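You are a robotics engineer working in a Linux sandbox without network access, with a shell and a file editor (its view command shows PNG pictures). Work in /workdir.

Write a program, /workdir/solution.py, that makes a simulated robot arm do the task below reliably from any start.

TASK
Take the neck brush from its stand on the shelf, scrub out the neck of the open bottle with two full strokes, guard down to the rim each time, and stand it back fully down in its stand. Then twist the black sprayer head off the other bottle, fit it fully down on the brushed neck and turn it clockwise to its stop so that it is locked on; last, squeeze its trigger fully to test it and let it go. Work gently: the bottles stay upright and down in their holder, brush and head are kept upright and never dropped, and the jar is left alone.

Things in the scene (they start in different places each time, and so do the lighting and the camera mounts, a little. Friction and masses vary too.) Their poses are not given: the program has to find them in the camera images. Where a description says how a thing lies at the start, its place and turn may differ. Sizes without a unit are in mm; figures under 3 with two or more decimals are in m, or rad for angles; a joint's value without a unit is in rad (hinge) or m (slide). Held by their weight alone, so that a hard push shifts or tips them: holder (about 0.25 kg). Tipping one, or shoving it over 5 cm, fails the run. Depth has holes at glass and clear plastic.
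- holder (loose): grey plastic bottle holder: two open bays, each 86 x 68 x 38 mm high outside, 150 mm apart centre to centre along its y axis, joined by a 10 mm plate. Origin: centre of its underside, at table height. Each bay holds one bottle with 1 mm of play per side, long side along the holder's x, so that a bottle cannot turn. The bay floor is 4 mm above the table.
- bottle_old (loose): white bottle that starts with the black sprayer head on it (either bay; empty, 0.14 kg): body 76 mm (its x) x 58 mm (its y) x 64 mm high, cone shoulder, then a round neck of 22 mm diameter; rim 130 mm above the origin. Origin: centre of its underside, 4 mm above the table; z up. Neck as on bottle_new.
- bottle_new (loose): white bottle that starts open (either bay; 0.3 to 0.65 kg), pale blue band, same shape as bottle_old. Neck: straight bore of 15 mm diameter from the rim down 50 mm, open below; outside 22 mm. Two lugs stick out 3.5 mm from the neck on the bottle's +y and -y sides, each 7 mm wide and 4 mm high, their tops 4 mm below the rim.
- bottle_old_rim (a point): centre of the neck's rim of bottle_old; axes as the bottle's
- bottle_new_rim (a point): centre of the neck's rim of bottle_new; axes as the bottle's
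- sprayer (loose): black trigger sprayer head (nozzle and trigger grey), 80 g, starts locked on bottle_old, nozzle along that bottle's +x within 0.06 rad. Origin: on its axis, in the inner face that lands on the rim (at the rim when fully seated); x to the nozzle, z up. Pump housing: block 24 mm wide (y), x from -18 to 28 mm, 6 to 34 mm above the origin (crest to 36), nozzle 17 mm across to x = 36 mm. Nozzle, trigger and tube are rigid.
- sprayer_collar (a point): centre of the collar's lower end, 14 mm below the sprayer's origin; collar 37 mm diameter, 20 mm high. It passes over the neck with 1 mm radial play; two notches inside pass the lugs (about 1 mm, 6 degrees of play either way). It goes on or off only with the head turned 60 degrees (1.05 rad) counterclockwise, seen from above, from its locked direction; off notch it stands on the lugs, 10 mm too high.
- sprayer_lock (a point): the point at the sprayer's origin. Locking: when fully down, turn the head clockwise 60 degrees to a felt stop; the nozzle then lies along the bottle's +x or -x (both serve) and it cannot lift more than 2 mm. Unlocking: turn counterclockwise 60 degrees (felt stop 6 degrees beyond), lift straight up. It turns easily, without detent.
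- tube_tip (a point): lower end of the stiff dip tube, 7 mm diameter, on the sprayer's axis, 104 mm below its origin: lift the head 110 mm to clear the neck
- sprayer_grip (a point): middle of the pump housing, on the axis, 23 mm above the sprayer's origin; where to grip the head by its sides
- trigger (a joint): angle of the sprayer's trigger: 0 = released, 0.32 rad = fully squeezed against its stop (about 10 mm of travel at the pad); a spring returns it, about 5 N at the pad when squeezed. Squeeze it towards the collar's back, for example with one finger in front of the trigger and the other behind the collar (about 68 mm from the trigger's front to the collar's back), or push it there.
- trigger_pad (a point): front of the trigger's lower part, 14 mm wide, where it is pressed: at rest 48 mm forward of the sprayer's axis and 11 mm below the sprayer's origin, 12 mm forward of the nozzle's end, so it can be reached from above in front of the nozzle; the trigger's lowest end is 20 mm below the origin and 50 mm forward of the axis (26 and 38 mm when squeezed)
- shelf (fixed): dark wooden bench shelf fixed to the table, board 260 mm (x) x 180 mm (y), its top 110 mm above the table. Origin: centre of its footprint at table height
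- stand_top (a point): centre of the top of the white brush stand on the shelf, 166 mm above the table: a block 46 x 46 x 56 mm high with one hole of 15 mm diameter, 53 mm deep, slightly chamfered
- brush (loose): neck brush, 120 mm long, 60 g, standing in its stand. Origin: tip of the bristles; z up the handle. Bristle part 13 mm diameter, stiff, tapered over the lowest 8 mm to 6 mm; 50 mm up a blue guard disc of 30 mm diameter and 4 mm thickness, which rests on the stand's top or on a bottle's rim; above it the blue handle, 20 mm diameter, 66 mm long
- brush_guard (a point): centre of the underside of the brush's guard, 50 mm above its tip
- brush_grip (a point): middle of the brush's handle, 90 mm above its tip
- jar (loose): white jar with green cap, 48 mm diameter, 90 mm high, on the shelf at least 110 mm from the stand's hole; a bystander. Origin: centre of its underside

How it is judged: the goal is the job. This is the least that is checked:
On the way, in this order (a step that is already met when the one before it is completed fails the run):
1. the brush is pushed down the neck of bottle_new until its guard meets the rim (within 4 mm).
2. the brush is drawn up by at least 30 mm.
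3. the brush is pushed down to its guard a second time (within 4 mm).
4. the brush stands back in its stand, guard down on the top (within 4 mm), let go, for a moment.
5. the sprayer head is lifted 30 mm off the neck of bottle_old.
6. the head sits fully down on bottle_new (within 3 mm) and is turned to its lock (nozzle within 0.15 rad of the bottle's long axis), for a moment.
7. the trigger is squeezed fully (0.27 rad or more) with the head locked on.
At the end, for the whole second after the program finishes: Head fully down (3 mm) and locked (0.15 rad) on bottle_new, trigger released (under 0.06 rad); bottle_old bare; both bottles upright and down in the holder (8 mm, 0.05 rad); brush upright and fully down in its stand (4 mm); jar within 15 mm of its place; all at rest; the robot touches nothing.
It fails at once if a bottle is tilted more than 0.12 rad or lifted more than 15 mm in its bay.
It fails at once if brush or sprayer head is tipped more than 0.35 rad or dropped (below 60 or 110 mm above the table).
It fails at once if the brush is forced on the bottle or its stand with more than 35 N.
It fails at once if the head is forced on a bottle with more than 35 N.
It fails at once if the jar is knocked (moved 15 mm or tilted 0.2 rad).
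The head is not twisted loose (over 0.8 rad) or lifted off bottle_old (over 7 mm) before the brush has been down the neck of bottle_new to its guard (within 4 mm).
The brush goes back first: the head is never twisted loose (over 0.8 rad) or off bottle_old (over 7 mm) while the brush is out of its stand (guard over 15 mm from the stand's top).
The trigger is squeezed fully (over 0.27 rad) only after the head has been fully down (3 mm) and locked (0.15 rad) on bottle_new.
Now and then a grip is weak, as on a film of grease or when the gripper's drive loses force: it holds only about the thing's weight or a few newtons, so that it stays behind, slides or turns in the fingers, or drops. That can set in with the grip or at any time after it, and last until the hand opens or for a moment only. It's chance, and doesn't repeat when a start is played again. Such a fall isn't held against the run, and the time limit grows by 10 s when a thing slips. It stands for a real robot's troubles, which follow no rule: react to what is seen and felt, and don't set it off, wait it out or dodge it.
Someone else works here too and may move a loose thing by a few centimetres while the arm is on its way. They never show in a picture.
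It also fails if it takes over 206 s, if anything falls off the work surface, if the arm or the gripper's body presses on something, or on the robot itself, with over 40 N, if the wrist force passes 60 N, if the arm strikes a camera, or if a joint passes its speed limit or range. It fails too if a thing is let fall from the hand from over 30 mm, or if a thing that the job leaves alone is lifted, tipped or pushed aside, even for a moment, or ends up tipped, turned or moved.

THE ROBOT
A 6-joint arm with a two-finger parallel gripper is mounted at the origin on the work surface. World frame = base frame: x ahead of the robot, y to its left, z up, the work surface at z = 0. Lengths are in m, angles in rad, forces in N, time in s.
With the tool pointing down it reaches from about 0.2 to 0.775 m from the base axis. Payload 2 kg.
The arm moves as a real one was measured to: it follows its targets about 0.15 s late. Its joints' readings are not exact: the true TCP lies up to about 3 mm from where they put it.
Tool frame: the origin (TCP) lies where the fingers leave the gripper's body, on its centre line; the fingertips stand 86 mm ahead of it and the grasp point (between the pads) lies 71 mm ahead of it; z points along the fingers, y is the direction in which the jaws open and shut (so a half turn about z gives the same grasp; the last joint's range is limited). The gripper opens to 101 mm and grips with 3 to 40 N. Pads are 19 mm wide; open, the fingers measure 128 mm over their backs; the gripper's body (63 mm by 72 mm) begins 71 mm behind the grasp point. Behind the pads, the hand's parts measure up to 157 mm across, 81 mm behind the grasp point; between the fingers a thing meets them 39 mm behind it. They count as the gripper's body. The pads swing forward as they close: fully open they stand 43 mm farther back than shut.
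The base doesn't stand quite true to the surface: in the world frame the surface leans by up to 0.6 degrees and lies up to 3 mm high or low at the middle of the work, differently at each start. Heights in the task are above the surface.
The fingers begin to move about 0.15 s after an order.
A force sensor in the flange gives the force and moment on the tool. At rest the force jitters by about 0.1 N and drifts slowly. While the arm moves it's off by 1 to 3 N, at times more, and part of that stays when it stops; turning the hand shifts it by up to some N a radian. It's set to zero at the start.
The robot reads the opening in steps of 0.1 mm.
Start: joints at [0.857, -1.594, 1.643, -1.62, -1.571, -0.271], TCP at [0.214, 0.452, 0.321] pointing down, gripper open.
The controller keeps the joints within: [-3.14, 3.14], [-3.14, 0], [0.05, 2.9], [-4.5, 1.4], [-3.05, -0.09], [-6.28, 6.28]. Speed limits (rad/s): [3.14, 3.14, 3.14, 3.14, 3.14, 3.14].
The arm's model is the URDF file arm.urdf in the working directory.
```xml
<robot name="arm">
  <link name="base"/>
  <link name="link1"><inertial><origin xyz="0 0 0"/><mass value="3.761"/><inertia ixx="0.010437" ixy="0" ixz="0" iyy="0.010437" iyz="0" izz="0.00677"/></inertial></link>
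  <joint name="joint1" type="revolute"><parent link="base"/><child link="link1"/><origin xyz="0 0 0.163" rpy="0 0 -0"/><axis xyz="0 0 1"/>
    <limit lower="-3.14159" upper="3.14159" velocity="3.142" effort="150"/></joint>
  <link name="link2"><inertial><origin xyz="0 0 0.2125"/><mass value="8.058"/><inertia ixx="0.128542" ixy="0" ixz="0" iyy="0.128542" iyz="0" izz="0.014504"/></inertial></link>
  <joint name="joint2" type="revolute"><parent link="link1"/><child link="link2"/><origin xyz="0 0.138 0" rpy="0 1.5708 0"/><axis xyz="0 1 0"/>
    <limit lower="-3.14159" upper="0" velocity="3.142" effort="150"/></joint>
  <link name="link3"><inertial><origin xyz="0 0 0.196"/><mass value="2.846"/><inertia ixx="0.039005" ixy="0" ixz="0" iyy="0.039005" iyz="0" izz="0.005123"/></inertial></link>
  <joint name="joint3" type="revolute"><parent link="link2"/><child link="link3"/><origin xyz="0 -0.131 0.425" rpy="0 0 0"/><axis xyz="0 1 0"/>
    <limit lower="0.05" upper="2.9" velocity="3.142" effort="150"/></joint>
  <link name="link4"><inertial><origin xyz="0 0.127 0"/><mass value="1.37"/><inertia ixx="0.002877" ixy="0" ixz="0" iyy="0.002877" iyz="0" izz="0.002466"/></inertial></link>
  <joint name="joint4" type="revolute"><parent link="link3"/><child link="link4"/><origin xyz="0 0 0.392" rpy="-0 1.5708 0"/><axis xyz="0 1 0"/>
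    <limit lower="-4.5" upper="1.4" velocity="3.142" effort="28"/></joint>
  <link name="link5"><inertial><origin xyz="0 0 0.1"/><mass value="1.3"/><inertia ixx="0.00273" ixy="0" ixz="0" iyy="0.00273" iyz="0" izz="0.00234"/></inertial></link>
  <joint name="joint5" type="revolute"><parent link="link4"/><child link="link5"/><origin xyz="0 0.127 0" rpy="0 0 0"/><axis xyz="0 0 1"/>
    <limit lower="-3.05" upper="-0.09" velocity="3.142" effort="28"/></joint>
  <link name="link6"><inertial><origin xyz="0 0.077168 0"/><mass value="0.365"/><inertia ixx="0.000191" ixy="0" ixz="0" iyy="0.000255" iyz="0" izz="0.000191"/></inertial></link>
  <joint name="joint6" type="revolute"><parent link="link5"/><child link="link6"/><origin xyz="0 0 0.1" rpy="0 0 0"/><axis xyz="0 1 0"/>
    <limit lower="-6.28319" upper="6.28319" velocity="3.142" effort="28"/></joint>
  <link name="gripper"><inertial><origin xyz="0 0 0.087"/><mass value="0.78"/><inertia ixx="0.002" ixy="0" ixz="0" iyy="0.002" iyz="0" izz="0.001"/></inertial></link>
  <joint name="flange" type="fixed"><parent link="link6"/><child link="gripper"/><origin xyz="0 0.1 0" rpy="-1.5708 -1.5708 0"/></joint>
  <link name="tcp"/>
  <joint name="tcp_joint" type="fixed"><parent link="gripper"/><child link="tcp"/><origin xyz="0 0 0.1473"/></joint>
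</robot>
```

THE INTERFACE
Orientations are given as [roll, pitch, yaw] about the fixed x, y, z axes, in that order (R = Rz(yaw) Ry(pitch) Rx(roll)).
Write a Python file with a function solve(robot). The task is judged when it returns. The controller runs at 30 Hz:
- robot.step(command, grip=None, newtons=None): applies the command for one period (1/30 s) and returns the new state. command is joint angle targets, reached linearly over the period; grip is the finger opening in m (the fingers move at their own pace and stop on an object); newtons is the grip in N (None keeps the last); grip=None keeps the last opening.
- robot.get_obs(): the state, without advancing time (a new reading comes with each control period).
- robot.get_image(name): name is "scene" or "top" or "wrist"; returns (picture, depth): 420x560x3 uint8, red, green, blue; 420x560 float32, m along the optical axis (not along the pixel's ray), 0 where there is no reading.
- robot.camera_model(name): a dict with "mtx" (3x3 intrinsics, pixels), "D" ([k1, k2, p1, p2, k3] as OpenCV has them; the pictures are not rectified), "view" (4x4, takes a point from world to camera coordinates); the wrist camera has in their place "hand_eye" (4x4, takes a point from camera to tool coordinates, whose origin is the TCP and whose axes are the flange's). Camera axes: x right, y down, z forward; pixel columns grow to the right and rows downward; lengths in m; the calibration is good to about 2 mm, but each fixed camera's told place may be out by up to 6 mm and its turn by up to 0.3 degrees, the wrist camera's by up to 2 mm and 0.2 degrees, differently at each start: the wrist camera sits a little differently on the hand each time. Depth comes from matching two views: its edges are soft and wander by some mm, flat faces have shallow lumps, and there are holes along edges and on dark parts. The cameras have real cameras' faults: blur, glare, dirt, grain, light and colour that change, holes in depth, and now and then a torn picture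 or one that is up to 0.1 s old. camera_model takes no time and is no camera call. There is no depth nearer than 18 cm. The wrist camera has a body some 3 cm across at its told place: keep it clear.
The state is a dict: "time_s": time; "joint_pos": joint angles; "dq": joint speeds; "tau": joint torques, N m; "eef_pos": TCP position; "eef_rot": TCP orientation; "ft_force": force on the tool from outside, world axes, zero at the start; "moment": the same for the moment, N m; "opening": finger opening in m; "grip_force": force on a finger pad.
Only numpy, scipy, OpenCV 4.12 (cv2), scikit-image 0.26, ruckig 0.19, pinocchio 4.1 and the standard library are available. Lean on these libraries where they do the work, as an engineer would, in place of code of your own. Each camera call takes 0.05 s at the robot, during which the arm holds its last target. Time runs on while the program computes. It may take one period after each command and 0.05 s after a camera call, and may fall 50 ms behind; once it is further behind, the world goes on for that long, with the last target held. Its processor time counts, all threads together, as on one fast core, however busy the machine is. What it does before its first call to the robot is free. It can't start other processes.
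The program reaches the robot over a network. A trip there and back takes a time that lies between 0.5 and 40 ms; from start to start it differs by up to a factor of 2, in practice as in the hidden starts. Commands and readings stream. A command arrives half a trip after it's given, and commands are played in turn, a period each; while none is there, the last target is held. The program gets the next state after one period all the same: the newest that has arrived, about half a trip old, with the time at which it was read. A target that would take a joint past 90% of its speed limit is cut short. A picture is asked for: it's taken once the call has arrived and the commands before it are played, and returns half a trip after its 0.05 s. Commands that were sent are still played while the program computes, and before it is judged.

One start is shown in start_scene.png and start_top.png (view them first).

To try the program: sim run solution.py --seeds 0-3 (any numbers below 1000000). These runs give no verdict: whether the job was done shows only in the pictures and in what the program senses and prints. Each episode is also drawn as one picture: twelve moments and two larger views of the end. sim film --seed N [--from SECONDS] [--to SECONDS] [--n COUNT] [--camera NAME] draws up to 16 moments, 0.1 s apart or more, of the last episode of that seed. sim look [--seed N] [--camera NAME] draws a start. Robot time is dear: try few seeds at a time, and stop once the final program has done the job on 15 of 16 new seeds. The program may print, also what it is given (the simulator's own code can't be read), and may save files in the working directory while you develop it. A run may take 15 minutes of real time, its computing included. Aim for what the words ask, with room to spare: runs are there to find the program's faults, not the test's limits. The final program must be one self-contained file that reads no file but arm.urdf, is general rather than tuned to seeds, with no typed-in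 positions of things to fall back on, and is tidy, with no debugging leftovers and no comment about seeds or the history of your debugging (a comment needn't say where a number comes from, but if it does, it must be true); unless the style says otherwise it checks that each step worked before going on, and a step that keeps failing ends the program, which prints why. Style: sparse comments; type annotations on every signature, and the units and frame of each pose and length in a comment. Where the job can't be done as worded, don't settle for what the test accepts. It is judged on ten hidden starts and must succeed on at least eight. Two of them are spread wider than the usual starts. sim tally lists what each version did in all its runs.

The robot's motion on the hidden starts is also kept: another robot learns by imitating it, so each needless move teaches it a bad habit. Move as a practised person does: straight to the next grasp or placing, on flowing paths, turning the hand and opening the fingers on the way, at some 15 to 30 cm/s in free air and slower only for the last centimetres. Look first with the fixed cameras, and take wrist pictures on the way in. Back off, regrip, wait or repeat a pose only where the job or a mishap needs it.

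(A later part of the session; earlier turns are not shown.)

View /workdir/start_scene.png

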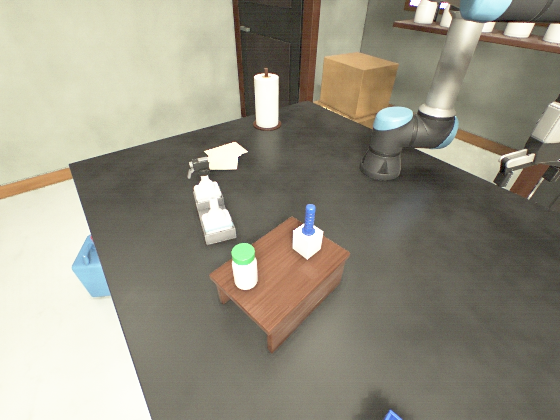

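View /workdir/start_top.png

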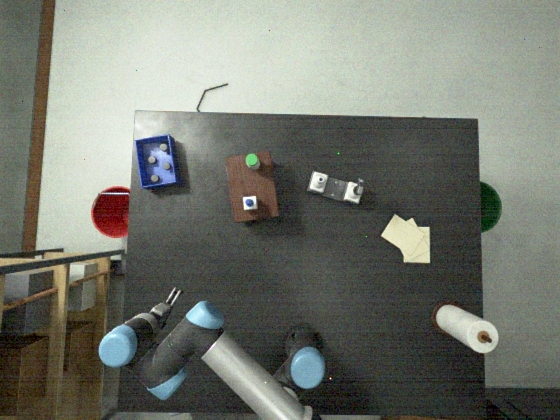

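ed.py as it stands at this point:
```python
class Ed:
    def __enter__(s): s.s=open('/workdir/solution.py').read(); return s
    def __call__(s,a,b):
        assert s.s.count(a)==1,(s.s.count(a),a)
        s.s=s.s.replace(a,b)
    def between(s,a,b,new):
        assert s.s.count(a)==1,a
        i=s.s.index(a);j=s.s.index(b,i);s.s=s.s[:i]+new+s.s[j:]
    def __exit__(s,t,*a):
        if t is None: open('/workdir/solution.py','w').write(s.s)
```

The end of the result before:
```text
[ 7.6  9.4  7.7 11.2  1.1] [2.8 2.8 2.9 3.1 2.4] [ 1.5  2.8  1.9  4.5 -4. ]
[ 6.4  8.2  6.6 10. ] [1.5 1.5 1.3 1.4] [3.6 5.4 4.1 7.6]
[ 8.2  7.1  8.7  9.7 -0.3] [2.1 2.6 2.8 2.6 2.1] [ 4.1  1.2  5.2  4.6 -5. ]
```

```bash
cd /workdir; python3 - <<'E'
from ed import Ed
with Ed() as R:
    R('''        tops = [(view.around(rim, 0.045, RIM_HEIGHT + 0.014, RIM_HEIGHT + 0.05), rim) for rim in rims_of(holder)]
        (bare, new), (head, old) = sorted(tops, key=lambda top: len(top[0]))
        if len(head) > 15 + 2 * len(bare):
            backwards = ((head - old) @ turn(holder.yaw))[:, 0].mean() < 0
            self.holes.update(old=old, new=new)
            self.lock = self.arm.nearest_heading(holder.yaw + np.pi * backwards)
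''','''        tops = [(len(view.around(rim, 0.045, RIM_HEIGHT + 0.014, RIM_HEIGHT + 0.05)), rim) for rim in rims_of(holder)]
        (bare, new), (capped, old) = sorted(tops, key=lambda top: top[0])
        if capped > 15 + 2 * bare:
            self.holes.update(old=old, new=new)
            self.lock = self.arm.nearest_heading(nozzle_direction(view, Pose(old, holder.yaw)))
''')
    R('''def find_neck(''','''def nozzle_direction(view: View, bottle: Pose) -> float:
    """Yaw (rad) of that end of the bottle's long axis which the head overhangs."""

    def middle(low: float, high: float, half_width: float) -> float:
        """Of the points between two heights above the table; m along the bottle's x."""
        x, y, _ = ((view.around(bottle.position, 0.060, low, high) - bottle.position) @ turn(bottle.yaw)).T
        x = x[np.abs(y) < half_width]
        return np.percentile(x, [2, 98]).mean() if len(x) else 0.0

    return bottle.yaw + np.pi * (middle(0.125, 0.184, 0.022) < middle(0.045, 0.100, 0.035))


def find_neck(''')
E
cat -n solution.py
```

```text
     1	"""Scrub the open bottle's neck, move the sprayer head onto it, lock it and test its trigger.
     2	
     3	Units are m, rad, N and s. Poses are in the world frame unless a comment says otherwise.
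     4	The brush's origin is taken at the underside of its guard and a bottle's at its rim, so that
     5	a brush or head that is fully down has its origin at the top of the hole it stands in.
     6	"""
     7	from __future__ import annotations
     8	
     9	from collections import deque
    10	from collections.abc import Callable
    11	from dataclasses import dataclass
    12	from typing import Any
    13	
    14	import cv2
    15	import numpy as np
    16	import pinocchio as pin
    17	from ruckig import InputParameter, OutputParameter, Result, Ruckig, Synchronization
    18	from scipy.optimize import least_squares
    19	
    20	Array = np.ndarray
    21	Shape = Callable[[Array], Array]  # points in a thing's own frame -> signed distance to it, m
    22	
    23	PERIOD = 1 / 30  # s
    24	TRIES = 4
    25	UP = np.array([0.0, 0.0, 1.0])
    26	
    27	# Heights above the table, m.
    28	RIM_HEIGHT = 0.134
    29	STAND_HEIGHT = 0.166
    30	JAR_HEIGHT = 0.200
    31	
    32	BAY_OFFSET = 0.075  # m from the holder's centre along its y
    33	NOTCH_TURN = np.pi / 3  # rad, counterclockwise from the locked direction
    34	STROKE = 0.040  # m that the brush is drawn up; its tip stays in the neck
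    35	HOVER = 0.030  # m of air under fingertips, bristles or tube for the last picture
    36	ARC = 0.025  # m that the hand goes on rising as it sets off sideways
    37	SEATED = 0.002  # m above or below fully down
    38	
    39	# In the head's frame, m.
    40	COLLAR_RADIUS = 0.0185
    41	COLLAR_DEPTH = 0.014
    42	LUG_STOP = 0.010  # how much too high it stands when off notch
    43	TRIGGER_SQUEEZED = 0.037  # x of the trigger's front on its stop
    44	PINCH_DEPTH = 0.011  # fingertips below the origin, level with the trigger's pad
    45	
    46	# Tool z with the fingers shut, m.
    47	PAD_CENTRE = 0.071
    48	FINGERTIP = 0.086
    49	
    50	# Finger openings, m.
    51	GRIP_OPEN = 0.050
    52	PINCH_OPEN = 0.084
    53	
    54	# Speeds, m/s.
    55	FREE = 0.27
    56	RISE = 0.20
    57	NEAR = 0.13
    58	ENTER = 0.04
    59	FEEL = 0.010
    60	CREEP = 0.007
    61	
    62	CONTACT_FORCE = 3.5  # N
    63	STOP_TORQUE = 0.07  # N m
    64	PINCH_FORCE = 22.0  # N
    65	
    66	
    67	class Failure(Exception):
    68	    """The job cannot go on."""
    69	
    70	
    71	class Slipped(Exception):
    72	    """The thing is no longer properly held."""
    73	
    74	
    75	@dataclass
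    76	class Pose:
    77	    position: Array  # m, world
    78	    yaw: float = 0.0  # rad about the world's z
    79	    pitch: float = 0.0  # rad about its own y
    80	
    81	
    82	def wrap(angle: float, period: float = 2 * np.pi) -> float:
    83	    return (angle + period / 2) % period - period / 2
    84	
    85	
    86	def turn(yaw: float, pitch: float = 0.0) -> Array:
    87	    return pin.rpy.rpyToMatrix(0.0, pitch, yaw)
    88	
    89	
    90	def level_distance(a: Array, b: Array) -> float:
    91	    return float(np.linalg.norm(a[:2] - b[:2]))
    92	
    93	
    94	def tool_rotation(heading: float, pitch: float) -> Array:
    95	    """Tool axes in the world: fingers down, the camera on the side opposite to `heading`."""
    96	    return turn(heading, pitch) @ np.diag([-1.0, 1.0, -1.0])
    97	
    98	
    99	def pad_setback(opening: float) -> float:
   100	    """How far the pads stand behind their shut position, m; they swing on 55 mm links."""
   101	    shut = 0.059
   102	    return 0.055 * (np.sqrt(1 - shut**2) - np.sqrt(1 - (shut + opening / 0.110) ** 2))
   103	
   104	
   105	# ---------------------------------------------------------------- shapes (own frames, m)
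   106	
   107	
   108	def corner(*gaps: Array) -> Array:
   109	    """Signed distance to a solid, from the signed gaps to its perpendicular faces."""
   110	    stacked = np.stack(gaps)
   111	    return np.sqrt((np.maximum(stacked, 0) ** 2).sum(0)) + np.minimum(stacked.max(0), 0)
   112	
   113	
   114	def span(value: Array, low: float | Array, high: float | Array) -> Array:
   115	    return np.maximum(low - value, value - high)
   116	
   117	
   118	def cylinder(p: Array, radius: float, low: float, high: float) -> Array:
   119	    return corner(np.hypot(p[:, 0], p[:, 1]) - radius, span(p[:, 2], low, high))
   120	
   121	
   122	def neck_shape(p: Array) -> Array:
   123	    radius, z = np.hypot(p[:, 0], p[:, 1]), p[:, 2]
   124	    wall = np.interp(z, [-0.066, -0.0525, -0.0435, -0.0375], [0.027, 0.0205, 0.014, 0.0105])
   125	    outside = (radius - wall) * np.where(z < -0.0375, 0.85, 1.0)
   126	    return np.minimum(corner(np.maximum(outside, 0.0075 - radius), z), z + 0.066)
   127	
   128	
   129	def body_shape(p: Array) -> Array:
   130	    return corner(np.abs(p[:, 0]) - 0.030, np.abs(p[:, 1]) - 0.021, p[:, 2] + 0.073) - 0.007
   131	
   132	
   133	def brush_shape(p: Array) -> Array:
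   134	    handle = cylinder(p, 0.008, 0.002, 0.068) - 0.002
   135	    guard = cylinder(p, 0.015, 0.0, 0.004)
   136	    return np.minimum.reduce([handle, guard, cylinder(p, 0.0065, -0.048, 0.0)])
   137	
   138	
   139	def head_shape(p: Array) -> Array:
   140	    x, y, z = p.T
   141	    top = np.where(x < 0.010, 0.031, 0.029)
   142	    housing = corner(span(x, -0.013, 0.024), np.abs(y) - 0.006, span(z, 0.006, top)) - 0.005
   143	    nozzle = corner(np.hypot(y, z - 0.022) - 0.008, span(x, 0.025, 0.036))
   144	    collar = cylinder(p, COLLAR_RADIUS, -COLLAR_DEPTH, 0.006)
   145	    return np.minimum.reduce([housing, nozzle, collar, cylinder(p, 0.0035, -0.104, 0.0)])
   146	
   147	
   148	@dataclass
   149	class Thing:
   150	    name: str
   151	    shape: Shape
   152	    top: float  # m above its origin
   153	    tip: float  # m below its origin
   154	    grip: Array  # m, own frame: the point between the pads, above its centre of mass
   155	    width: float  # m between the pads
   156	    newtons: float
   157	    home: str  # the hole it starts in
   158	    hole: str  # the hole it stands in or is on its way to
   159	
   160	    @property
   161	    def floor(self) -> float:
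   162	        """Height of its hole's top above the table, m."""
   163	        return STAND_HEIGHT if self.hole == "stand" else RIM_HEIGHT
   164	
   165	    @property
   166	    def anchor(self) -> Array:
   167	        """Its origin when it is properly gripped, m, tool frame."""
   168	        return self.grip + UP * (PAD_CENTRE - pad_setback(self.width))
   169	
   170	
   171	# ---------------------------------------------------------------- vision
   172	
   173	
   174	@dataclass
   175	class View:
   176	    points: Array  # m, world
   177	    colours: Array
   178	    table: Array  # the plane z = a x + b y + c, m, world
   179	    tcp: Array  # m, world, when the picture was taken
   180	
   181	    def __post_init__(self) -> None:
   182	        self.heights = self.height(self.points)
   183	
   184	    def height(self, points: Array) -> Array:
   185	        """Height above the table, m."""
   186	        return points[..., 2] - points[..., :2] @ self.table[:2] - self.table[2]
   187	
   188	    def around(self, centre: Array, radius: float, low: float, high: float) -> Array:
   189	        """The points within `radius` of a vertical axis and between two heights above the table."""
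   190	        points = self.points[(self.heights > low) & (self.heights < high)]
   191	        return points[np.hypot(points[:, 0] - centre[0], points[:, 1] - centre[1]) < radius]
   192	
   193	
   194	class Camera:
   195	    def __init__(self, robot: Any, name: str) -> None:
   196	        self.robot, self.name = robot, name
   197	        self.model = robot.camera_model(name)
   198	        # Camera to tool for the wrist camera, camera to world for the others, m.
   199	        self.mount = np.array(self.model["hand_eye"]) if name == "wrist" else np.linalg.inv(self.model["view"])
   200	        pixels = np.dstack(np.meshgrid(np.arange(560.0), np.arange(420.0))).reshape(-1, 1, 2)
   201	        flat = cv2.undistortPoints(pixels, self.model["mtx"], self.model["D"]).reshape(420, 560, 2)
   202	        self.rays = np.dstack([flat, np.ones((420, 560))]).astype(np.float32)
   203	
   204	    def look(self) -> View:
   205	        picture, depth = self.robot.get_image(self.name)
   206	        state = self.robot.get_obs()
   207	        tcp, pose, valid = np.array(state["eef_pos"]), self.mount, depth > 0
   208	        if self.name == "wrist":
   209	            pose = pin.SE3(pin.rpy.rpyToMatrix(*state["eef_rot"]), tcp).homogeneous @ pose
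   210	            # Pixels on a step in depth float between the two surfaces.
   211	            cross = cv2.getStructuringElement(cv2.MORPH_CROSS, (3, 3))
   212	            valid &= cv2.morphologyEx(depth, cv2.MORPH_GRADIENT, cross) < 0.03 * depth
   213	        pose = pose.astype(np.float32)
   214	        points = (self.rays * depth[..., None])[valid] @ pose[:3, :3].T + pose[:3, 3]
   215	        return View(points, picture[valid], fit_table(points), tcp)
   216	
   217	    def align_to_fingers(self) -> None:
   218	        """Correct the wrist camera's told place by where it sees the open fingertips."""
   219	        shifts = [shift for shift in (self.finger_shift() for _ in range(3)) if np.linalg.norm(shift) < 0.004]
   220	        if shifts:
   221	            self.mount[:3, 3] -= self.mount[:3, :2] @ np.median(shifts, axis=0)
   222	
   223	    def finger_shift(self) -> Array:
   224	        """How far the fingertips appear from where they should, m along the camera's x and y."""
   225	        _, depth = self.robot.get_image(self.name)
   226	        opening, mtx = self.robot.get_obs()["opening"], self.model["mtx"]
   227	        hand = cv2.morphologyEx((depth < 0.19).astype(np.uint8), cv2.MORPH_OPEN, np.ones((7, 7)))
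   228	        labels = cv2.connectedComponents(hand)[1]
   229	        hand = labels == labels[-1, labels.shape[1] // 2]
   230	        # The tips' near edge in the tool frame, m: midway between them, then on each one.
   231	        tips = np.array([[0.0087, side * (opening / 2 + 0.006), FINGERTIP - pad_setback(opening)]
   232	                         for side in (0, -1, 1)])
   233	        seen = (tips - self.mount[:3, 3]) @ self.mount[:3, :3]
   234	        pixels = (seen @ mtx.T)[:, :2] / seen[:, 2:]
   235	        (column, row), (left, _), (right, _) = pixels.round().astype(int)
   236	        top = np.median(hand[:, np.r_[left - 8:left + 8, right - 8:right + 8]].argmax(0)) - 0.5
   237	        rows = hand[row + 15:row + 45]
   238	        middle = column - 0.5 + np.median(rows[:, column:].argmax(1) - rows[:, column - 1::-1].argmax(1)) / 2
   239	        return (np.array([middle, top]) - pixels[0]) * seen[0, 2] / mtx[0, 0]
   240	
   241	
   242	def thin(points: Array, count: int) -> Array:
   243	    return points[::len(points) // count + 1].astype(float)
   244	
   245	
   246	def fit_table(points: Array) -> Array:
   247	    low = thin(points, 6000)
   248	    low = low[(np.abs(low[:, 2]) < 0.04) & (np.hypot(low[:, 0], low[:, 1]) < 0.9)]
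   249	    if len(low) < 100:
   250	        return np.zeros(3, np.float32)
   251	    terms = np.c_[low[:, :2], np.ones(len(low))]
   252	    plane = np.array([0.0, 0.0, np.median(low[:, 2])])
   253	    for band in (0.009, 0.006, 0.004):
   254	        flat = np.abs(low[:, 2] - terms @ plane) < band
   255	        plane = np.linalg.lstsq(terms[flat], low[flat, 2], rcond=None)[0]
   256	    return plane.astype(np.float32)
   257	
   258	
   259	def gaps(points: Array, shape: Shape, pose: Pose) -> Array:
   260	    return shape((points - pose.position) @ turn(pose.yaw, pose.pitch))
   261	
   262	
   263	def agreement(points: Array, shape: Shape, pose: Pose) -> float:
   264	    """Share of the points that lie on the shape."""
   265	    return float((np.abs(gaps(points, shape, pose)) < 0.0015).mean())
   266	
   267	
   268	def closest(points: Array, shape: Shape, poses: list[Pose]) -> Pose:
   269	    return min(poses, key=lambda pose: np.minimum(np.abs(gaps(points, shape, pose)), 0.003).mean())
   270	
   271	
   272	def fit_shape(points: Array, shape: Shape, guess: Pose, yaw: bool = False, pitch: bool = False) -> Pose:
   273	    """The best pose near `guess`; its angles change only if asked."""
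   274	    free = np.array([True, True, True, yaw, pitch])
   275	    scale = np.array([0.001, 0.001, 0.001, 0.03, 0.03])[free]
   276	
   277	    def pose_of(change: Array) -> Pose:
   278	        values = np.r_[guess.position, guess.yaw, guess.pitch]
   279	        values[free] += change * scale
   280	        return Pose(values[:3], values[3], values[4])
   281	
   282	    change = np.zeros(free.sum())
   283	    for softness in (3.0, 0.8):  # mm
   284	        change = least_squares(lambda x: 1000 * gaps(points, shape, pose_of(x)), change, loss="cauchy",
   285	                               f_scale=softness, xtol=3e-3, ftol=1e-3, max_nfev=12).x
   286	    return pose_of(change)
   287	
   288	
   289	def densest(points: Array, radius: float) -> Array:
   290	    """The points of the fullest cluster, as seen from above."""
   291	    sample = thin(points, 300)
   292	    near = np.linalg.norm(sample[:, None, :2] - sample[None, :, :2], axis=2) < radius
   293	    return sample[near[near.sum(1).argmax()]]
   294	
   295	
   296	def find_stand(view: View) -> Array | None:
   297	    """Top of the stand, by the blue handle that rises from it."""
   298	    red, green, blue = view.colours.T.astype(np.float32)
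   299	    handle = (blue > 1.3 * red + 5) & (blue > 1.15 * green) & (view.heights > 0.18) & (view.heights < 0.25)
   300	    distance = np.hypot(view.points[:, 0], view.points[:, 1])
   301	    points = view.points[handle & (distance > 0.25) & (distance < 0.85)]
   302	    if len(points) < 6:
   303	        return None
   304	    return np.r_[densest(points, 0.015).mean(0)[:2], STAND_HEIGHT]
   305	
   306	
   307	def match_bottles(view: View, centre: Array, reach: float, yaws: Array, offset: float) -> Pose | None:
   308	    """Match bottle bodies, `offset` (m) to either side of a point, to a height map within `reach` of `centre`."""
   309	    cell, half = 0.004, 32  # m; cells
   310	    size = 2 * (int(reach / cell) + half) + 1
   311	    low = view.heights < 0.118
   312	    index = np.round((view.points[low, :2] - centre[:2]) / cell).astype(int) + size // 2
   313	    inside = (np.minimum(*index.T) >= 0) & (np.maximum(*index.T) < size)
   314	    index, heights = index[inside], view.heights[low][inside]
   315	    grid = np.zeros((size, size), np.float32)
   316	    grid[tuple(index[(heights < 0.030) | (heights > 0.102)].T)] = -1
   317	    grid[tuple(index[(heights > 0.052) & (heights < 0.098)].T)] = 1
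   318	    x, y = np.mgrid[-half:half + 1, -half:half + 1] * cell
< truncated lines 319-780 >
...      arm = self.arm
   781	        arm.opening = GRIP_OPEN
   782	        height = thing.top + HOVER + FINGERTIP - pad_setback(GRIP_OPEN)  # m, TCP above the hole
   783	        leave = self.clear_z
   784	        for _ in range(TRIES + 1):
   785	            arm.travel(self.holes[thing.hole] + UP * height, self.lock, 0.0, leave, leave + ARC)
   786	            leave = 0.0
   787	            pose = self.find_standing(self.wrist.look(), thing)
   788	            if pose and level_distance(pose.position, arm.position) < 0.025:
   789	                return pose
   790	        raise Failure(f"the {thing.name} is not standing where it should; it may have fallen")
   791	
   792	    def grip(self, thing: Thing, pose: Pose) -> None:
   793	        arm, heading = self.arm, pose.yaw
   794	        if thing is self.head:
   795	            self.lock += np.pi * round((pose.yaw - NOTCH_TURN / 2 - self.lock) / np.pi)
   796	            heading = self.lock if abs(pose.yaw - self.lock) < 0.12 else pose.yaw
   797	        arm.set_anchor(thing.anchor)
   798	        self.tilt = 0.0
   799	        arm.aim_level(pose.position, heading)
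   800	        arm.run(lambda: arm.distance_left < 0.008 and abs(arm.heading - heading) < 0.1)
   801	        arm.aim_z(pose.position[2], NEAR)
   802	        arm.run()
   803	        arm.tare()
   804	        width = arm.close(thing.newtons)
   805	        if abs(width - thing.width) > 0.003:
   806	            raise Slipped(f"the fingers closed to {width * 1000:.0f} mm")
   807	        arm.held_width = width
   808	        arm.note_pad_force()
   809	
   810	    def release(self, thing: Thing, opening: float) -> None:
   811	        arm = self.arm
   812	        arm.open(opening, thing.width + 0.004)
   813	        arm.set_anchor(np.zeros(3))
   814	        self.clear_z = self.holes[thing.hole][2] + thing.top + FINGERTIP
   815	
   816	    def put_down(self, thing: Thing) -> Pose | None:
   817	        """Lower a badly held thing, its tip still in the hole, and let go. Returns its pose if it is fully down."""
   818	        arm, hole = self.arm, self.holes[thing.hole]
   819	        arm.brake()
   820	        seen = self.measure_grip(self.wrist.look(), thing)
   821	        if not seen:
   822	            self.sink(thing, hole[2], 2 * FEEL)
   823	        elif arm.z > hole[2] + SEATED:
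   824	            self.lower(thing)
   825	        pose = Pose(hole, arm.heading) if seen and abs(arm.z - hole[2]) < SEATED else None
   826	        self.release(thing, GRIP_OPEN)
   827	        return pose
   828	
   829	    def lift(self, thing: Thing, height: float, speed: float, onward: float = 0.0) -> View:
   830	        """Draw the thing `height` (m) up its hole, bound for z = `onward` if that is higher, and see that it came."""
   831	        arm, z = self.arm, self.holes[thing.hole][2] + height
   832	        if np.linalg.norm(arm.anchor - thing.anchor) > 0.005 or abs(self.tilt) > 0.05:
   833	            raise Slipped("it has shifted in the fingers")
   834	        arm.aim_z(max(z, onward), speed)
   835	        arm.run(lambda: arm.grip_is_weak or arm.z >= z)
   836	        if arm.grip_is_weak:
   837	            raise Slipped("the grip is weak")
   838	        for _ in range(2):
   839	            view = self.wrist.look()
   840	            held = self.find_in_hand(view, thing, False)
   841	            if held and abs(held[0][2] - arm.anchor[2]) < 0.0025 and abs(held[1] - self.tilt) < 0.035:
   842	                return view
   843	        raise Slipped("it slides in the fingers")
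   844	
   845	    def sink(self, thing: Thing, z: float, speed: float, end_speed: float = 0.0) -> bool:
   846	        """Lower the held thing to `z` or until it touches (True), looking at it anew whenever its grip changes."""
   847	        arm = self.arm
   848	        for _ in range(3 * TRIES):
   849	            touched = arm.descend(z, speed, end_speed)
   850	            if touched or not arm.pads_changed:
   851	                return touched
   852	            arm.settle()
   853	            self.measure_grip(self.wrist.look(), thing)
   854	        raise Failure(f"the grip on the {thing.name} keeps changing")
   855	
   856	    def lower(self, thing: Thing) -> float:
   857	        """Push the thing gently down its hole; returns how far above fully down it ends, m."""
   858	        arm, z = self.arm, self.holes[thing.hole][2]
   859	        legs = [(z + 0.0015, NEAR, CREEP), (z - 0.004, CREEP, 0.0)]
   860	        if thing is self.head:
   861	            legs = [(z + COLLAR_DEPTH + 0.002, NEAR, FEEL), (z + LUG_STOP - 0.002, FEEL, FEEL)] + legs
   862	        touched = any(self.sink(thing, *leg) for leg in legs)
   863	        if not touched or abs(arm.z - z) > SEATED:
   864	            arm.settle()
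   865	            self.measure_grip(self.wrist.look(), thing)
   866	        return arm.z - z
   867	
   868	    def carry(self, thing: Thing, hole: str, twist: float, leave: float, cruise: float) -> None:
   869	        """Take the thing to another hole, `twist` (rad) from the lock's direction, and put its tip in."""
   870	        arm, thing.hole = self.arm, hole
   871	        pitch = -self.tilt
   872	        for _ in range(TRIES + 1):
   873	            arm.travel(self.holes[hole] + UP * (thing.tip + HOVER), self.lock + twist, pitch, leave, cruise)
   874	            leave = cruise = 0.0
   875	            view = self.wrist.look()
   876	            seen = self.measure_grip(view, thing, True) and (hole == "stand" or self.locate_bottle(view, hole, True))
   877	            mouth, heading, lean = self.holes[hole], self.lock + twist, pitch + self.tilt
   878	            # A thing that has pivoted is righted with the wrist; one that goes on pivoting is fed in tip first.
   879	            righting = not pitch and abs(lean) > 0.04
   880	            if righting:
   881	                pitch = -self.tilt
   882	            if righting or not seen or level_distance(mouth, arm.position) > 0.015:
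   883	                leave = min(arm.z + 0.01, mouth[2] + thing.tip + HOVER / 2)
   884	                continue
   885	            arm.tare()
   886	            arm.aim_level(mouth + turn(heading, lean) @ UP * thing.tip, heading, pitch)
   887	            arm.run(lambda: arm.distance_left < (0.006 if arm.z > mouth[2] + thing.tip + HOVER / 2 else 0.0005))
   888	            entry = mouth[2] + thing.tip
   889	            if not (self.sink(thing, entry + 0.003, NEAR, ENTER) or self.sink(thing, entry - 0.008, ENTER, ENTER)):
   890	                arm.aim_level(mouth, heading, pitch, ENTER)
   891	                return
   892	            leave = entry + 0.008
   893	        raise Failure(f"the {thing.name} does not go into the {hole} hole")
   894	
   895	    # ---- the steps
   896	
   897	    def move_brush(self, hole: str) -> None:
   898	        arm, brush = self.arm, self.brush
   899	        cruise = self.holes["stand"][2] - STAND_HEIGHT + JAR_HEIGHT + 0.015 + brush.tip  # m, clears the jar
   900	        for _ in range(TRIES):
   901	            start = self.holes[brush.hole][2]
   902	            self.lift(brush, brush.tip - 0.008, NEAR, cruise)
   903	            self.carry(brush, hole, 0.0, max(start + brush.tip + 0.015, cruise - 0.040), cruise)
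   904	            if abs(self.lower(brush)) < SEATED:
   905	                return
   906	        raise Failure(f"the brush does not go fully down into the {hole} hole")
   907	
   908	    def scrub(self) -> None:
   909	        brush = self.brush
   910	        if brush.hole == "stand":
   911	            self.move_brush("new")
   912	        for _ in range(TRIES):
   913	            if self.scrubbed:
   914	                return self.move_brush("stand")
   915	            view = self.lift(brush, STROKE, NEAR)
   916	            rim = find_neck(view, self.holes["new"], False)
   917	            if rim is None or level_distance(rim, self.arm.position) > 0.006:
   918	                self.move_brush("new")
   919	            else:
   920	                self.scrubbed = abs(self.lower(brush)) < SEATED
   921	        raise Failure("the second stroke does not end on the rim")
   922	
   923	    def unlock_head(self) -> None:
   924	        arm, head = self.arm, self.head
   925	        for extra in (0.0, 0.06, -0.06, 0.12):  # rad
   926	            arm.aim_heading(self.lock + NOTCH_TURN + extra, 1.5)
   927	            arm.run()
   928	            arm.wait(0.2, lambda: abs(wrap(arm.state["eef_rot"][2] - np.pi - arm.heading)) < 0.04)
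   929	            arm.tare()
   930	            # The empty bottle is too light to feel: look whether it comes up too.
   931	            view = self.lift(head, 0.010, ENTER, self.holes["old"][2] + 0.012)
   932	            rim = find_neck(view, self.holes["old"], False)
   933	            if rim is not None and view.height(rim) < RIM_HEIGHT + 0.003:
   934	                return
   935	            arm.brake()
   936	            self.sink(head, self.holes["old"][2], FEEL)
   937	        raise Failure("the head does not come off the old bottle")
   938	
   939	    def seat_head(self) -> None:
   940	        """Feel the collar over the neck and the notches over the lugs."""
   941	        arm, head = self.arm, self.head
   942	        centre, heading = self.holes["new"], self.lock + NOTCH_TURN
   943	        shifts = [turn(angle) @ [radius, 0.0, 0.0] for radius in (0.0014, 0.0026)
   944	                  for angle in np.linspace(0.0, 2 * np.pi, 6, endpoint=False)]
   945	        twists = [twist for twist in (0.0, 0.09, -0.09, 0.18, -0.18) if abs(heading + twist - arm.heading) > 0.03]
   946	        looked = False
   947	        while abs(gap := self.lower(head)) > SEATED:
   948	            if gap < 0 or not shifts or not twists:
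   949	                raise Failure("the head does not go fully down on the new bottle")
   950	            on_lugs = gap < (LUG_STOP + COLLAR_DEPTH) / 2
   951	            xy = arm.position
   952	            arm.aim_z(arm.z + 0.002, ENTER)
   953	            arm.settle()
   954	            if on_lugs:
   955	                heading = self.lock + NOTCH_TURN + twists.pop(0)
   956	            elif not looked and (rim := find_neck(self.wrist.look(), centre, False)) is not None:
   957	                looked, centre, xy = True, rim, rim
   958	            else:
   959	                xy = centre + shifts.pop(0)
   960	            arm.aim_level(xy, heading, arm.pitch)
   961	            arm.settle()
   962	            arm.tare()
   963	
   964	    def turn_to_stop(self) -> None:
   965	        arm, rate = self.arm, 0.15  # rad/s
   966	        arm.aim_z(arm.z + 0.0003, CREEP)
   967	        arm.tare()
   968	        if arm.heading > self.lock + 0.02:
   969	            arm.aim_heading(self.lock - 0.015, 1.5, rate)
   970	            arm.run(lambda: arm.level.done or arm.load[5] > 3 * STOP_TORQUE)
   971	        if arm.load[5] <= 3 * STOP_TORQUE:
   972	            arm.tare()
   973	            arm.aim_heading(self.lock - 0.22, rate)
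   974	            arm.run(lambda: arm.load[5] > STOP_TORQUE)
   975	        arm.halt()
   976	
   977	    def refit_head(self) -> None:
   978	        arm, head = self.arm, self.head
   979	        if head.hole == "old":
   980	            rim = self.holes["old"]
   981	            if arm.z < rim[2] + LUG_STOP / 2:
   982	                self.unlock_head()
   983	            leave = rim[2] + head.tip + 0.015
   984	            self.lift(head, head.tip - 0.012, RISE, leave + ARC)
   985	            self.carry(head, "new", NOTCH_TURN, leave, leave + ARC)
   986	        if arm.z - self.holes["new"][2] > SEATED:
   987	            self.seat_head()
   988	        self.turn_to_stop()
   989	
   990	    def look_at_head(self) -> tuple[View, Pose] | None:
   991	        """A side view of the head and its pose, if it is down and locked on the new bottle."""
   992	        arm, side = self.arm, self.lock - np.pi / 2
   993	        for _ in range(TRIES):
   994	            above = self.holes["new"] + turn(self.lock) @ [0.015, 0.0, 0.135]
   995	            arm.travel(above, side, leave=min(arm.z + 0.015, above[2]))
   996	            view = self.wrist.look()
   997	            pose = self.find_standing(view, self.head)
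   998	            if pose and level_distance(pose.position, arm.position) < 0.03:
   999	                down = abs(pose.position[2] - self.holes["new"][2]) < 0.003
  1000	                locked = down and abs(wrap(pose.yaw - self.lock)) < 0.11
  1001	                return (view, Pose(pose.position, self.lock)) if locked else None
  1002	        raise Failure("the head is not to be seen on the new bottle")
  1003	
  1004	    def pinch(self, head: Pose, depth: float) -> bool:
  1005	        """Squeeze the trigger and let it go; the hand moves so that one finger stays at the collar's back."""
  1006	        arm, forward = self.arm, turn(head.yaw)[:, 0]
  1007	        squeezed = COLLAR_RADIUS + TRIGGER_SQUEEZED  # m of opening
  1008	        back, side = head.position - forward * COLLAR_RADIUS, arm.nearest_heading(head.yaw - np.pi / 2)
  1009	        arm.aim_level(back + forward * (PINCH_OPEN / 2 - 0.005), side)
  1010	        arm.run(lambda: arm.distance_left < 0.008)
  1011	        arm.aim_z(head.position[2] - depth + FINGERTIP - pad_setback(squeezed), NEAR)
  1012	        arm.run()
  1013	        arm.newtons = PINCH_FORCE
  1014	        arm.aim_level(back + forward * squeezed / 2, side, speed=0.03)
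  1015	        while not arm.level.done:
  1016	            arm.opening = 2 * (arm.position - back) @ forward
  1017	            arm.tick()
  1018	        on_stop = abs(arm.close(PINCH_FORCE) - squeezed) < 0.0014 and arm.state["grip_force"] > 0.7 * PINCH_FORCE
  1019	        front = trigger_front(self.wrist.look(), head)
  1020	        arm.open(PINCH_OPEN, PINCH_OPEN - 0.012)
  1021	        return on_stop and (front is None or front < TRIGGER_SQUEEZED + 0.003)
  1022	
  1023	    def test_trigger(self) -> bool:
  1024	        """False if the head turns out not to be locked on."""
  1025	        seen = self.look_at_head()
  1026	        for deeper in (0.0, 0.0, 0.002, -0.002):  # m
  1027	            if seen is None:
  1028	                return False
  1029	            squeezed = self.pinch(seen[1], PINCH_DEPTH + deeper)
  1030	            seen = self.look_at_head()
  1031	            if squeezed and seen:
  1032	                front = trigger_front(*seen)
  1033	                if front is not None and front < TRIGGER_SQUEEZED + 0.005:
  1034	                    raise Failure("the trigger does not spring back")
  1035	                return True
  1036	        raise Failure("the trigger does not go to its stop")
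  1037	
  1038	
  1039	def solve(robot: Any) -> None:
  1040	    try:
  1041	        Job(robot).run()
  1042	        print("Done: neck scrubbed, head locked on the new bottle, trigger tested.")
  1043	    except Failure as failure:
  1044	        print(f"Stopped: {failure}")
```

```bash
cd /workdir; sed -n 319,780p solution.py
```

```text
    best, found = 200.0 if offset else 100.0, None
    for yaw in yaws:
        along, across = x * np.cos(yaw) + y * np.sin(yaw), y * np.cos(yaw) - x * np.sin(yaw)
        gap = np.maximum(np.abs(along) - 0.038, np.abs(np.abs(across) - offset) - 0.029)
        template = (np.clip(-gap / cell, -1, 1) * (gap < 0.016)).astype(np.float32)
        scores = cv2.matchTemplate(grid, template, cv2.TM_CCORR)
        if scores.max() > best:
            peak = np.array(np.unravel_index(scores.argmax(), scores.shape)) + half - size // 2
            best, found = scores.max(), Pose(np.r_[centre[:2] + peak * cell, RIM_HEIGHT], yaw)
    return found


def rims_of(holder: Pose) -> list[Array]:
    return [holder.position + turn(holder.yaw) @ [0.0, side * BAY_OFFSET, 0.0] for side in (-1, 1)]


def nozzle_direction(view: View, bottle: Pose) -> float:
    """Yaw (rad) of that end of the bottle's long axis which the head overhangs."""

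    def middle(low: float, high: float, half_width: float) -> float:
        """Of the points between two heights above the table; m along the bottle's x."""
        x, y, _ = ((view.around(bottle.position, 0.060, low, high) - bottle.position) @ turn(bottle.yaw)).T
        x = x[np.abs(y) < half_width]
        return np.percentile(x, [2, 98]).mean() if len(x) else 0.0

    return bottle.yaw + np.pi * (middle(0.125, 0.184, 0.022) < middle(0.045, 0.100, 0.035))


def find_neck(view: View, guess: Array, bare: bool) -> Array | None:
    """Centre of a bottle's rim, from its shoulder and, if nothing stands in it, its neck."""
    rim = guess
    for radius in (0.032, 0.027):
        points = view.around(rim, radius, 0.060, RIM_HEIGHT + (0.004 if bare else -0.025))
        if len(points) < 400:
            return None
        points = thin(points, 700)
        heights = view.height(points)
        points[:, :2] += (heights - RIM_HEIGHT)[:, None] * view.table[:2]  # undoes the table's lean
        start = np.r_[rim[:2], np.median(points[:, 2] - heights) + RIM_HEIGHT]
        rim = fit_shape(points, neck_shape, Pose(start)).position
    return rim if agreement(points, neck_shape, Pose(rim)) > 0.7 else None


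def find_bottle(view: View, guess: Pose, bare: bool) -> Pose | None:
    """A bottle's rim and yaw; it may have been moved some centimetres from `guess`."""
    body = match_bottles(view, guess.position, 0.068, guess.yaw + np.linspace(-0.3, 0.3, 3), 0.0)
    rim = body and find_neck(view, body.position, bare)
    if rim is None:
        return None
    points = view.around(rim, 0.052, 0.050, 0.072)
    points = thin(points[np.linalg.norm(points[:, :2] - rim[:2], axis=1) > 0.029], 600)
    if len(points) < 150:
        return None
    body = fit_shape(points, body_shape, Pose(rim, body.yaw), yaw=True)
    return Pose(rim, body.yaw) if agreement(points, body_shape, body) > 0.7 else None


def find_brush(view: View, thing: Thing, hole: Array) -> Pose | None:
    """The brush as it stands in its hole, whose top is near `hole` (m, world)."""
    level = thing.floor + thing.top
    top = view.around(hole, 0.050, level - 0.012, level + 0.020)
    if len(top) < 100:
        return None
    top = densest(top, 0.015)
    start = np.r_[top.mean(0)[:2], np.percentile(top[:, 2], 80) - thing.top]
    points = thin(view.around(start, 0.017, view.height(start) + 0.0025, level + 0.020), 700)
    pose = fit_shape(points, thing.shape, Pose(start))
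    return pose if agreement(points, thing.shape, pose) > 0.7 else None


def find_head(view: View, thing: Thing, rim: Array) -> Pose | None:
    """The head as it stands on the neck at `rim`, however it is turned."""
    points = view.around(rim, 0.038, RIM_HEIGHT + 0.003, RIM_HEIGHT + 0.060)
    if len(points) < 600:
        return None
    points = thin(points, 700)
    start = np.r_[rim[:2], np.percentile(points[:, 2], 90) - thing.top]
    guesses = [Pose(start, yaw) for yaw in np.linspace(-np.pi, np.pi, 32, endpoint=False)]
    pose = fit_shape(points, thing.shape, closest(points[::2], thing.shape, guesses), yaw=True)
    return pose if agreement(points, thing.shape, pose) > 0.7 else None


def find_held(view: View, thing: Thing, expected: Pose, hanging: bool) -> Pose | None:
    """The thing in the fingers, from the part that shows above its hole; it may have slid or pivoted.

    A slight tilt only shows when it is `hanging` clear of its hole.
    """
    points = view.around(expected.position, 0.060, thing.floor + 0.002, 1.0)
    across = (points - expected.position) @ turn(expected.yaw)[:, 1]
    points = points[(np.abs(across) < 0.020) & (np.linalg.norm(points - view.tcp, axis=1) > FINGERTIP + 0.002)]
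    if len(points) < 80:
        return None
    points = thin(points, 500)
    pivot = expected.position + turn(expected.yaw, expected.pitch) @ thing.grip
    for tilts, free in ((np.zeros(1), hanging), (np.linspace(-0.35, 0.35, 15), True)):
        guesses = [Pose(pivot - turn(expected.yaw, pitch) @ (thing.grip + UP * slide), expected.yaw, pitch)
                   for slide in np.arange(-0.012, 0.046, 0.002) for pitch in expected.pitch + tilts]
        pose = fit_shape(points, thing.shape, closest(points[::2], thing.shape, guesses), pitch=free)
        if agreement(points, thing.shape, pose) > 0.9:
            return pose
    return None


def trigger_front(view: View, head: Pose) -> float | None:
    """The x that the trigger's lower part reaches in the head's frame, m."""
    x, y, z = ((view.around(head.position, 0.060, 0.105, RIM_HEIGHT) - head.position) @ turn(head.yaw)).T
    lower = (x > 0.025) & (np.abs(y) < 0.010) & (z < -0.004)
    return float(np.percentile(x[lower], 90)) if lower.sum() >= 12 else None


# ---------------------------------------------------------------- motion


class Axes:
    """Jerk-limited motion of a few coordinates towards a target that may change on the way."""

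    def __init__(self, start: Array, acceleration: Array) -> None:
        self.planner = Ruckig(len(start), PERIOD)
        self.input, self.output = InputParameter(len(start)), OutputParameter(len(start))
        self.input.synchronization = Synchronization.Phase
        self.input.max_acceleration = list(acceleration)
        self.input.max_jerk = list(8 * acceleration)
        self.stop_at(start)

    @property
    def position(self) -> Array:
        return np.array(self.input.current_position)

    @property
    def target(self) -> Array:
        return np.array(self.input.target_position)

    def stop_at(self, position: Array) -> None:
        rest = [0.0] * len(position)
        self.input.current_position = self.input.target_position = list(position)
        self.input.current_velocity = self.input.current_acceleration = self.input.target_velocity = rest
        self.done = True

    def aim(self, target: Array, speeds: Array, end_speeds: Array) -> None:
        self.input.target_position = list(target)
        self.input.target_velocity = list(np.sign(target - self.position) * end_speeds)
        self.input.max_velocity = list(speeds)
        self.planner.reset()
        self.done = False

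    def advance(self) -> None:
        if not self.done:
            self.done = self.planner.update(self.input, self.output) == Result.Finished
            self.output.pass_to_input(self.input)


class Arm:
    """Steers one point of the tool, the anchor. Level and vertical motion run independently, so paths can arc."""

    def __init__(self, robot: Any) -> None:
        self.robot = robot
        self.model = pin.buildModelFromUrdf("arm.urdf")
        self.data, self.frame = self.model.createData(), self.model.getFrameId("tcp")
        self.state = robot.get_obs()
        self.joints = np.array(self.state["joint_pos"])
        self.anchor = np.zeros(3)  # m, tool frame
        x, y, z = self.state["eef_pos"]
        # x, y (m, world), heading and pitch (rad); z (m, world).
        self.level = Axes(np.array([x, y, self.state["eef_rot"][2] - np.pi, 0.0]), np.array([0.7, 0.7, 4.0, 2.0]))
        self.vertical = Axes(np.array([z]), np.array([0.8]))
        self.opening, self.newtons = float(self.state["opening"]), 15.0
        self.held_width: float | None = None  # m
        self.pad_force = 0.0  # N, when the held thing's place in the fingers was last known
        self.pads_changed = False
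        self.loads: deque[Array] = deque(maxlen=4)
        self.zero = np.zeros(6)

    @property
    def position(self) -> Array:
        """The anchor as commanded, m, world."""
        return np.r_[self.level.position[:2], self.z]

    @property
    def z(self) -> float:
        return self.vertical.position[0]

    @property
    def heading(self) -> float:
        return self.level.position[2]

    @property
    def pitch(self) -> float:
        return self.level.position[3]

    @property
    def rotation(self) -> Array:
        return tool_rotation(self.heading, self.pitch)

    @property
    def measured(self) -> Array:
        """The anchor as the joints read, m, world."""
        return self.state["eef_pos"] + self.rotation @ self.anchor

    @property
    def distance_left(self) -> float:
        return level_distance(self.level.target, self.level.position)

    @property
    def load(self) -> Array:
        """Force (N) and moment (N m) on the tool since the last tare, world axes."""
        return (self.loads[-1] + self.loads[-2]) / 2 - self.zero

    @property
    def grip_is_weak(self) -> bool:
        return self.state["grip_force"] < max(0.6 * self.newtons, min(self.pad_force, self.newtons) - 1.6)

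    def note_pad_force(self) -> None:
        self.pad_force, self.pads_changed = self.state["grip_force"], False

    def tare(self) -> None:
        self.zero = np.mean(self.loads, axis=0)

    def nearest_heading(self, heading: float) -> float:
        return self.heading + wrap(heading - self.heading)

    def set_anchor(self, anchor: Array) -> None:
        """Steer another point (m, tool frame) from now on. The arm must be at rest."""
        position = self.position + self.rotation @ (anchor - self.anchor)
        self.anchor = anchor
        self.level.stop_at(np.r_[position[:2], self.heading, self.pitch])
        self.vertical.stop_at(position[2:])

    def aim_level(self, xy: Array, heading: float, pitch: float = 0.0, speed: float = FREE) -> None:
        way = np.abs(xy[:2] - self.level.position[:2]) + 1e-6
        limit = speed * way.max() / np.linalg.norm(way)
        self.level.aim(np.r_[xy[:2], heading, pitch], np.array([limit, limit, 1.5, 0.8]), np.zeros(4))

    def aim_heading(self, heading: float, rate: float, end_rate: float = 0.0) -> None:
        target = np.r_[self.level.position[:2], heading, self.pitch]
        self.level.aim(target, np.array([FREE, FREE, rate, rate]), np.array([0.0, 0.0, end_rate, 0.0]))

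    def aim_z(self, z: float, speed: float, end_speed: float = 0.0) -> None:
        self.vertical.aim(np.array([z]), np.array([speed]), np.array([end_speed]))

    def halt(self) -> None:
        """Stop where the arm is, dropping the lead that its target has."""
        heading = self.nearest_heading(self.state["eef_rot"][2] - np.pi)
        self.level.stop_at(np.r_[self.level.position[:2], heading, self.pitch])
        self.vertical.stop_at(self.measured[2:])
        self.tick()

    def brake(self) -> None:
        """Stop at the target last sent."""
        self.level.stop_at(self.level.position)
        self.vertical.stop_at(self.vertical.position)
        self.settle()

    def tick(self) -> None:
        self.level.advance()
        self.vertical.advance()
        goal = pin.SE3(self.rotation, self.position - self.rotation @ self.anchor)
        joints = self.joints
        for _ in range(3):
            jacobian = pin.computeFrameJacobian(self.model, self.data, joints, self.frame)
            pin.framesForwardKinematics(self.model, self.data, joints)
            joints = joints + np.linalg.solve(jacobian, pin.log6(self.data.oMf[self.frame].actInv(goal)).vector)
        if np.any(joints < self.model.lowerPositionLimit) or np.any(joints > self.model.upperPositionLimit):
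            raise Failure("the path leaves the arm's reach")
        self.joints = joints
        self.state = self.robot.step(joints, self.opening, self.newtons)
        self.loads.append(np.r_[self.state["ft_force"], self.state["moment"]])
        if self.held_width is not None:
            self.pads_changed |= abs(self.state["grip_force"] - self.pad_force) > 2.5
            if self.state["opening"] < self.held_width - 0.004:
                self.held_width = None
                raise Slipped("it left the fingers")

    def run(self, until: Callable[[], bool] | None = None) -> bool:
        """Move on until the condition holds (True) or the targets are reached (False)."""
        while not (until and until()):
            if self.level.done and self.vertical.done:
                return False
            self.tick()
        return True

    def wait(self, seconds: float, until: Callable[[], bool]) -> bool:
        for _ in range(round(seconds / PERIOD)):
            if until():
                return True
            self.tick()
        return until()

    def settle(self) -> None:
        self.run()
        self.wait(0.5, self.arrived)

    def arrived(self) -> bool:
        return np.linalg.norm(self.measured - self.position) < 0.0006 and np.abs(self.state["dq"]).max() < 0.08

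    def travel(self, goal: Array, heading: float, pitch: float = 0.0, leave: float = 0.0, cruise: float = 0.0) -> None:
        """Arc to `goal`: straight up as far as z = `leave`, across at z = `cruise` or higher, then down."""
        self.aim_z(max(cruise, leave, goal[2]), RISE)
        self.run(lambda: self.z >= leave)
        self.aim_level(goal, heading, pitch)
        self.run(lambda: self.distance_left < 0.06)
        self.aim_z(goal[2], RISE)
        self.settle()

    def descend(self, z: float, speed: float, end_speed: float = 0.0) -> bool:
        """Go down to `z`, but halt on a touch or a change in the grip; returns whether something is touched."""
        if self.z > z:
            self.aim_z(z, speed, end_speed)
            self.run(lambda: self.vertical.done or self.touching() or self.pads_changed)
            if not end_speed:
                self.wait(0.15, lambda: self.touching() or self.pads_changed)
        touched = self.touching()
        if touched or self.pads_changed:
            self.halt()
        return touched

    def touching(self) -> bool:
        return self.load[2] > CONTACT_FORCE

    def close(self, newtons: float) -> float:
        """Close the fingers until they rest on something; returns the opening, m."""
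        self.opening, self.newtons = 0.0, newtons
        start, recent = self.state["opening"], deque(maxlen=3)

        def resting() -> bool:
            recent.append(self.state["opening"])
            return len(recent) == 3 and np.ptp(recent) < 0.0004 and recent[-1] < start - 0.002

        self.wait(1.5, resting)
        return self.state["opening"]

    def open(self, opening: float, clear: float) -> None:
        """Open the fingers to `opening`, waiting only until they are `clear` apart (m)."""
        self.held_width, self.opening = None, opening
        if not self.wait(2.0, lambda: self.state["opening"] > clear):
            raise Failure("the fingers do not open")


# ---------------------------------------------------------------- the job


class Job:
    def __init__(self, robot: Any) -> None:
        self.arm = Arm(robot)
        self.wrist, self.top, self.scene = (Camera(robot, name) for name in ("wrist", "top", "scene"))
        self.brush = Thing("brush", brush_shape, top=0.070, tip=0.050, grip=np.array([0.0, 0.0, 0.040]),
                           width=0.020, newtons=12.0, home="stand", hole="stand")
        self.head = Thing("sprayer head", head_shape, top=0.036, tip=0.104, grip=np.array([0.005, 0.0, 0.027]),
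                          width=0.024, newtons=15.0, home="old", hole="old")
        self.holes: dict[str, Array] = {}  # m, world: top centres of "stand", "old" and "new"
        self.lock = 0.0  # rad, the nozzle's direction when locked
        self.tilt = 0.0  # rad, pitch of the held thing relative to the hand
        self.clear_z = 0.0  # m, TCP z above which the fingers clear the thing they last held
        self.scrubbed = False

    def run(self) -> None:
        self.survey()
        self.handle(self.brush, self.scrub)
        for _ in range(TRIES):
            self.handle(self.head, self.refit_head)
            if self.test_trigger():
                return
        raise Failure("the head does not stay locked on the new bottle")

    # ---- looking

    def survey(self) -> None:
        self.wrist.align_to_fingers()
        for camera in [self.top, self.scene] * TRIES:
            view = camera.look()
            if "stand" not in self.holes and (stand := find_stand(view)) is not None:
                self.holes["stand"] = stand
            if "old" not in self.holes:
                self.tell_bottles_apart(view)
            if len(self.holes) == 3:
                return
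        raise Failure("the fixed cameras do not show the brush and both bottles")

    def tell_bottles_apart(self, view: View) -> None:
        workspace, reach = np.array([0.45, 0.0]), 0.5  # m, world: the table in front of the arm
        holder = match_bottles(view, workspace, reach, np.linspace(0.0, np.pi, 24, endpoint=False), BAY_OFFSET)
        if holder is None:
            return
        tops = [(len(view.around(rim, 0.045, RIM_HEIGHT + 0.014, RIM_HEIGHT + 0.05)), rim) for rim in rims_of(holder)]
        (bare, new), (capped, old) = sorted(tops, key=lambda top: top[0])
        if capped > 15 + 2 * bare:
            self.holes.update(old=old, new=new)
            self.lock = self.arm.nearest_heading(nozzle_direction(view, Pose(old, holder.yaw)))

    def place_holder(self, holder: Pose) -> None:
        across = turn(holder.yaw)[:, 1]
        names = sorted(("old", "new"), key=lambda name: self.holes[name] @ across)
        self.holes.update(zip(names, rims_of(holder)))
        self.lock = holder.yaw

    def locate_bottle(self, view: View, name: str, bare: bool) -> bool:
        """Update both rims and the lock's direction from a wrist view of one bottle, if it shows."""
        centre = (self.holes["old"] + self.holes["new"]) / 2
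        bottle = find_bottle(view, Pose(self.holes[name], self.lock), bare)
        if bottle is None:
            yaws = self.lock + np.linspace(-0.6, 0.6, 13)
            if holder := match_bottles(self.scene.look(), centre, 0.15, yaws, BAY_OFFSET):
                self.place_holder(holder)
            return False
        side = np.sign((centre - self.holes[name]) @ turn(self.lock)[:, 1])
        self.place_holder(Pose(bottle.position + turn(bottle.yaw)[:, 1] * side * BAY_OFFSET, bottle.yaw))
        return True

    def find_standing(self, view: View, thing: Thing) -> Pose | None:
        if thing.hole != "stand" and not self.locate_bottle(view, thing.hole, False):
            return None
        hole = self.holes[thing.hole]
        if thing is self.head:
            pose = find_head(view, thing, hole)
            return pose and Pose(np.r_[hole[:2], pose.position[2]], self.arm.nearest_heading(pose.yaw))
        pose = find_brush(view, thing, hole)
        if pose and thing.hole == "stand":
            self.holes["stand"] = pose.position
        return pose and Pose(pose.position, self.arm.heading)

    def find_in_hand(self, view: View, thing: Thing, hanging: bool) -> tuple[Array, float] | None:
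        """The held thing's origin (m, tool frame) and its tilt in the hand (rad)."""
        arm = self.arm
        expected = Pose(view.tcp + arm.rotation @ arm.anchor, arm.heading, arm.pitch + self.tilt)
        pose = find_held(view, thing, expected, hanging)
        return pose and (arm.rotation.T @ (pose.position - view.tcp), pose.pitch - arm.pitch)

    def measure_grip(self, view: View, thing: Thing, hanging: bool = False) -> bool:
        """Steer the thing by where the picture shows it in the fingers."""
        self.arm.note_pad_force()
        held = self.find_in_hand(view, thing, hanging)
        if held is None:
            return False
        self.arm.set_anchor(held[0])
        self.tilt = held[1] if abs(held[1]) > 0.03 else 0.0
        return True

    # ---- handling

    def handle(self, thing: Thing, work: Callable[[], None]) -> None:
        """Take the thing and do the work. After a slip, stand it in its hole, grip it anew and resume."""
        for _ in range(TRIES + 2):
            try:
                pose = self.put_down(thing) if self.arm.held_width else None
                pose = pose or self.approach(thing)
                if thing is self.brush and self.scrubbed and thing.hole == "stand":
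                    return
                self.grip(thing, pose)
                work()
                self.release(thing, PINCH_OPEN if thing is self.head else GRIP_OPEN)
                return
            except Slipped as slip:
                print(f"The {thing.name} slipped: {slip}")
                if self.arm.held_width is None:
                    self.arm.opening = GRIP_OPEN
                    self.arm.brake()
                    thing.hole = min((thing.home, "new"), key=lambda name: level_distance(self.holes[name], self.arm.position))
                    self.release(thing, GRIP_OPEN)
        raise Failure(f"the {thing.name} keeps slipping")

    def approach(self, thing: Thing) -> Pose:
        """Bring the open hand above the thing and find it."""
        arm = self.arm
```

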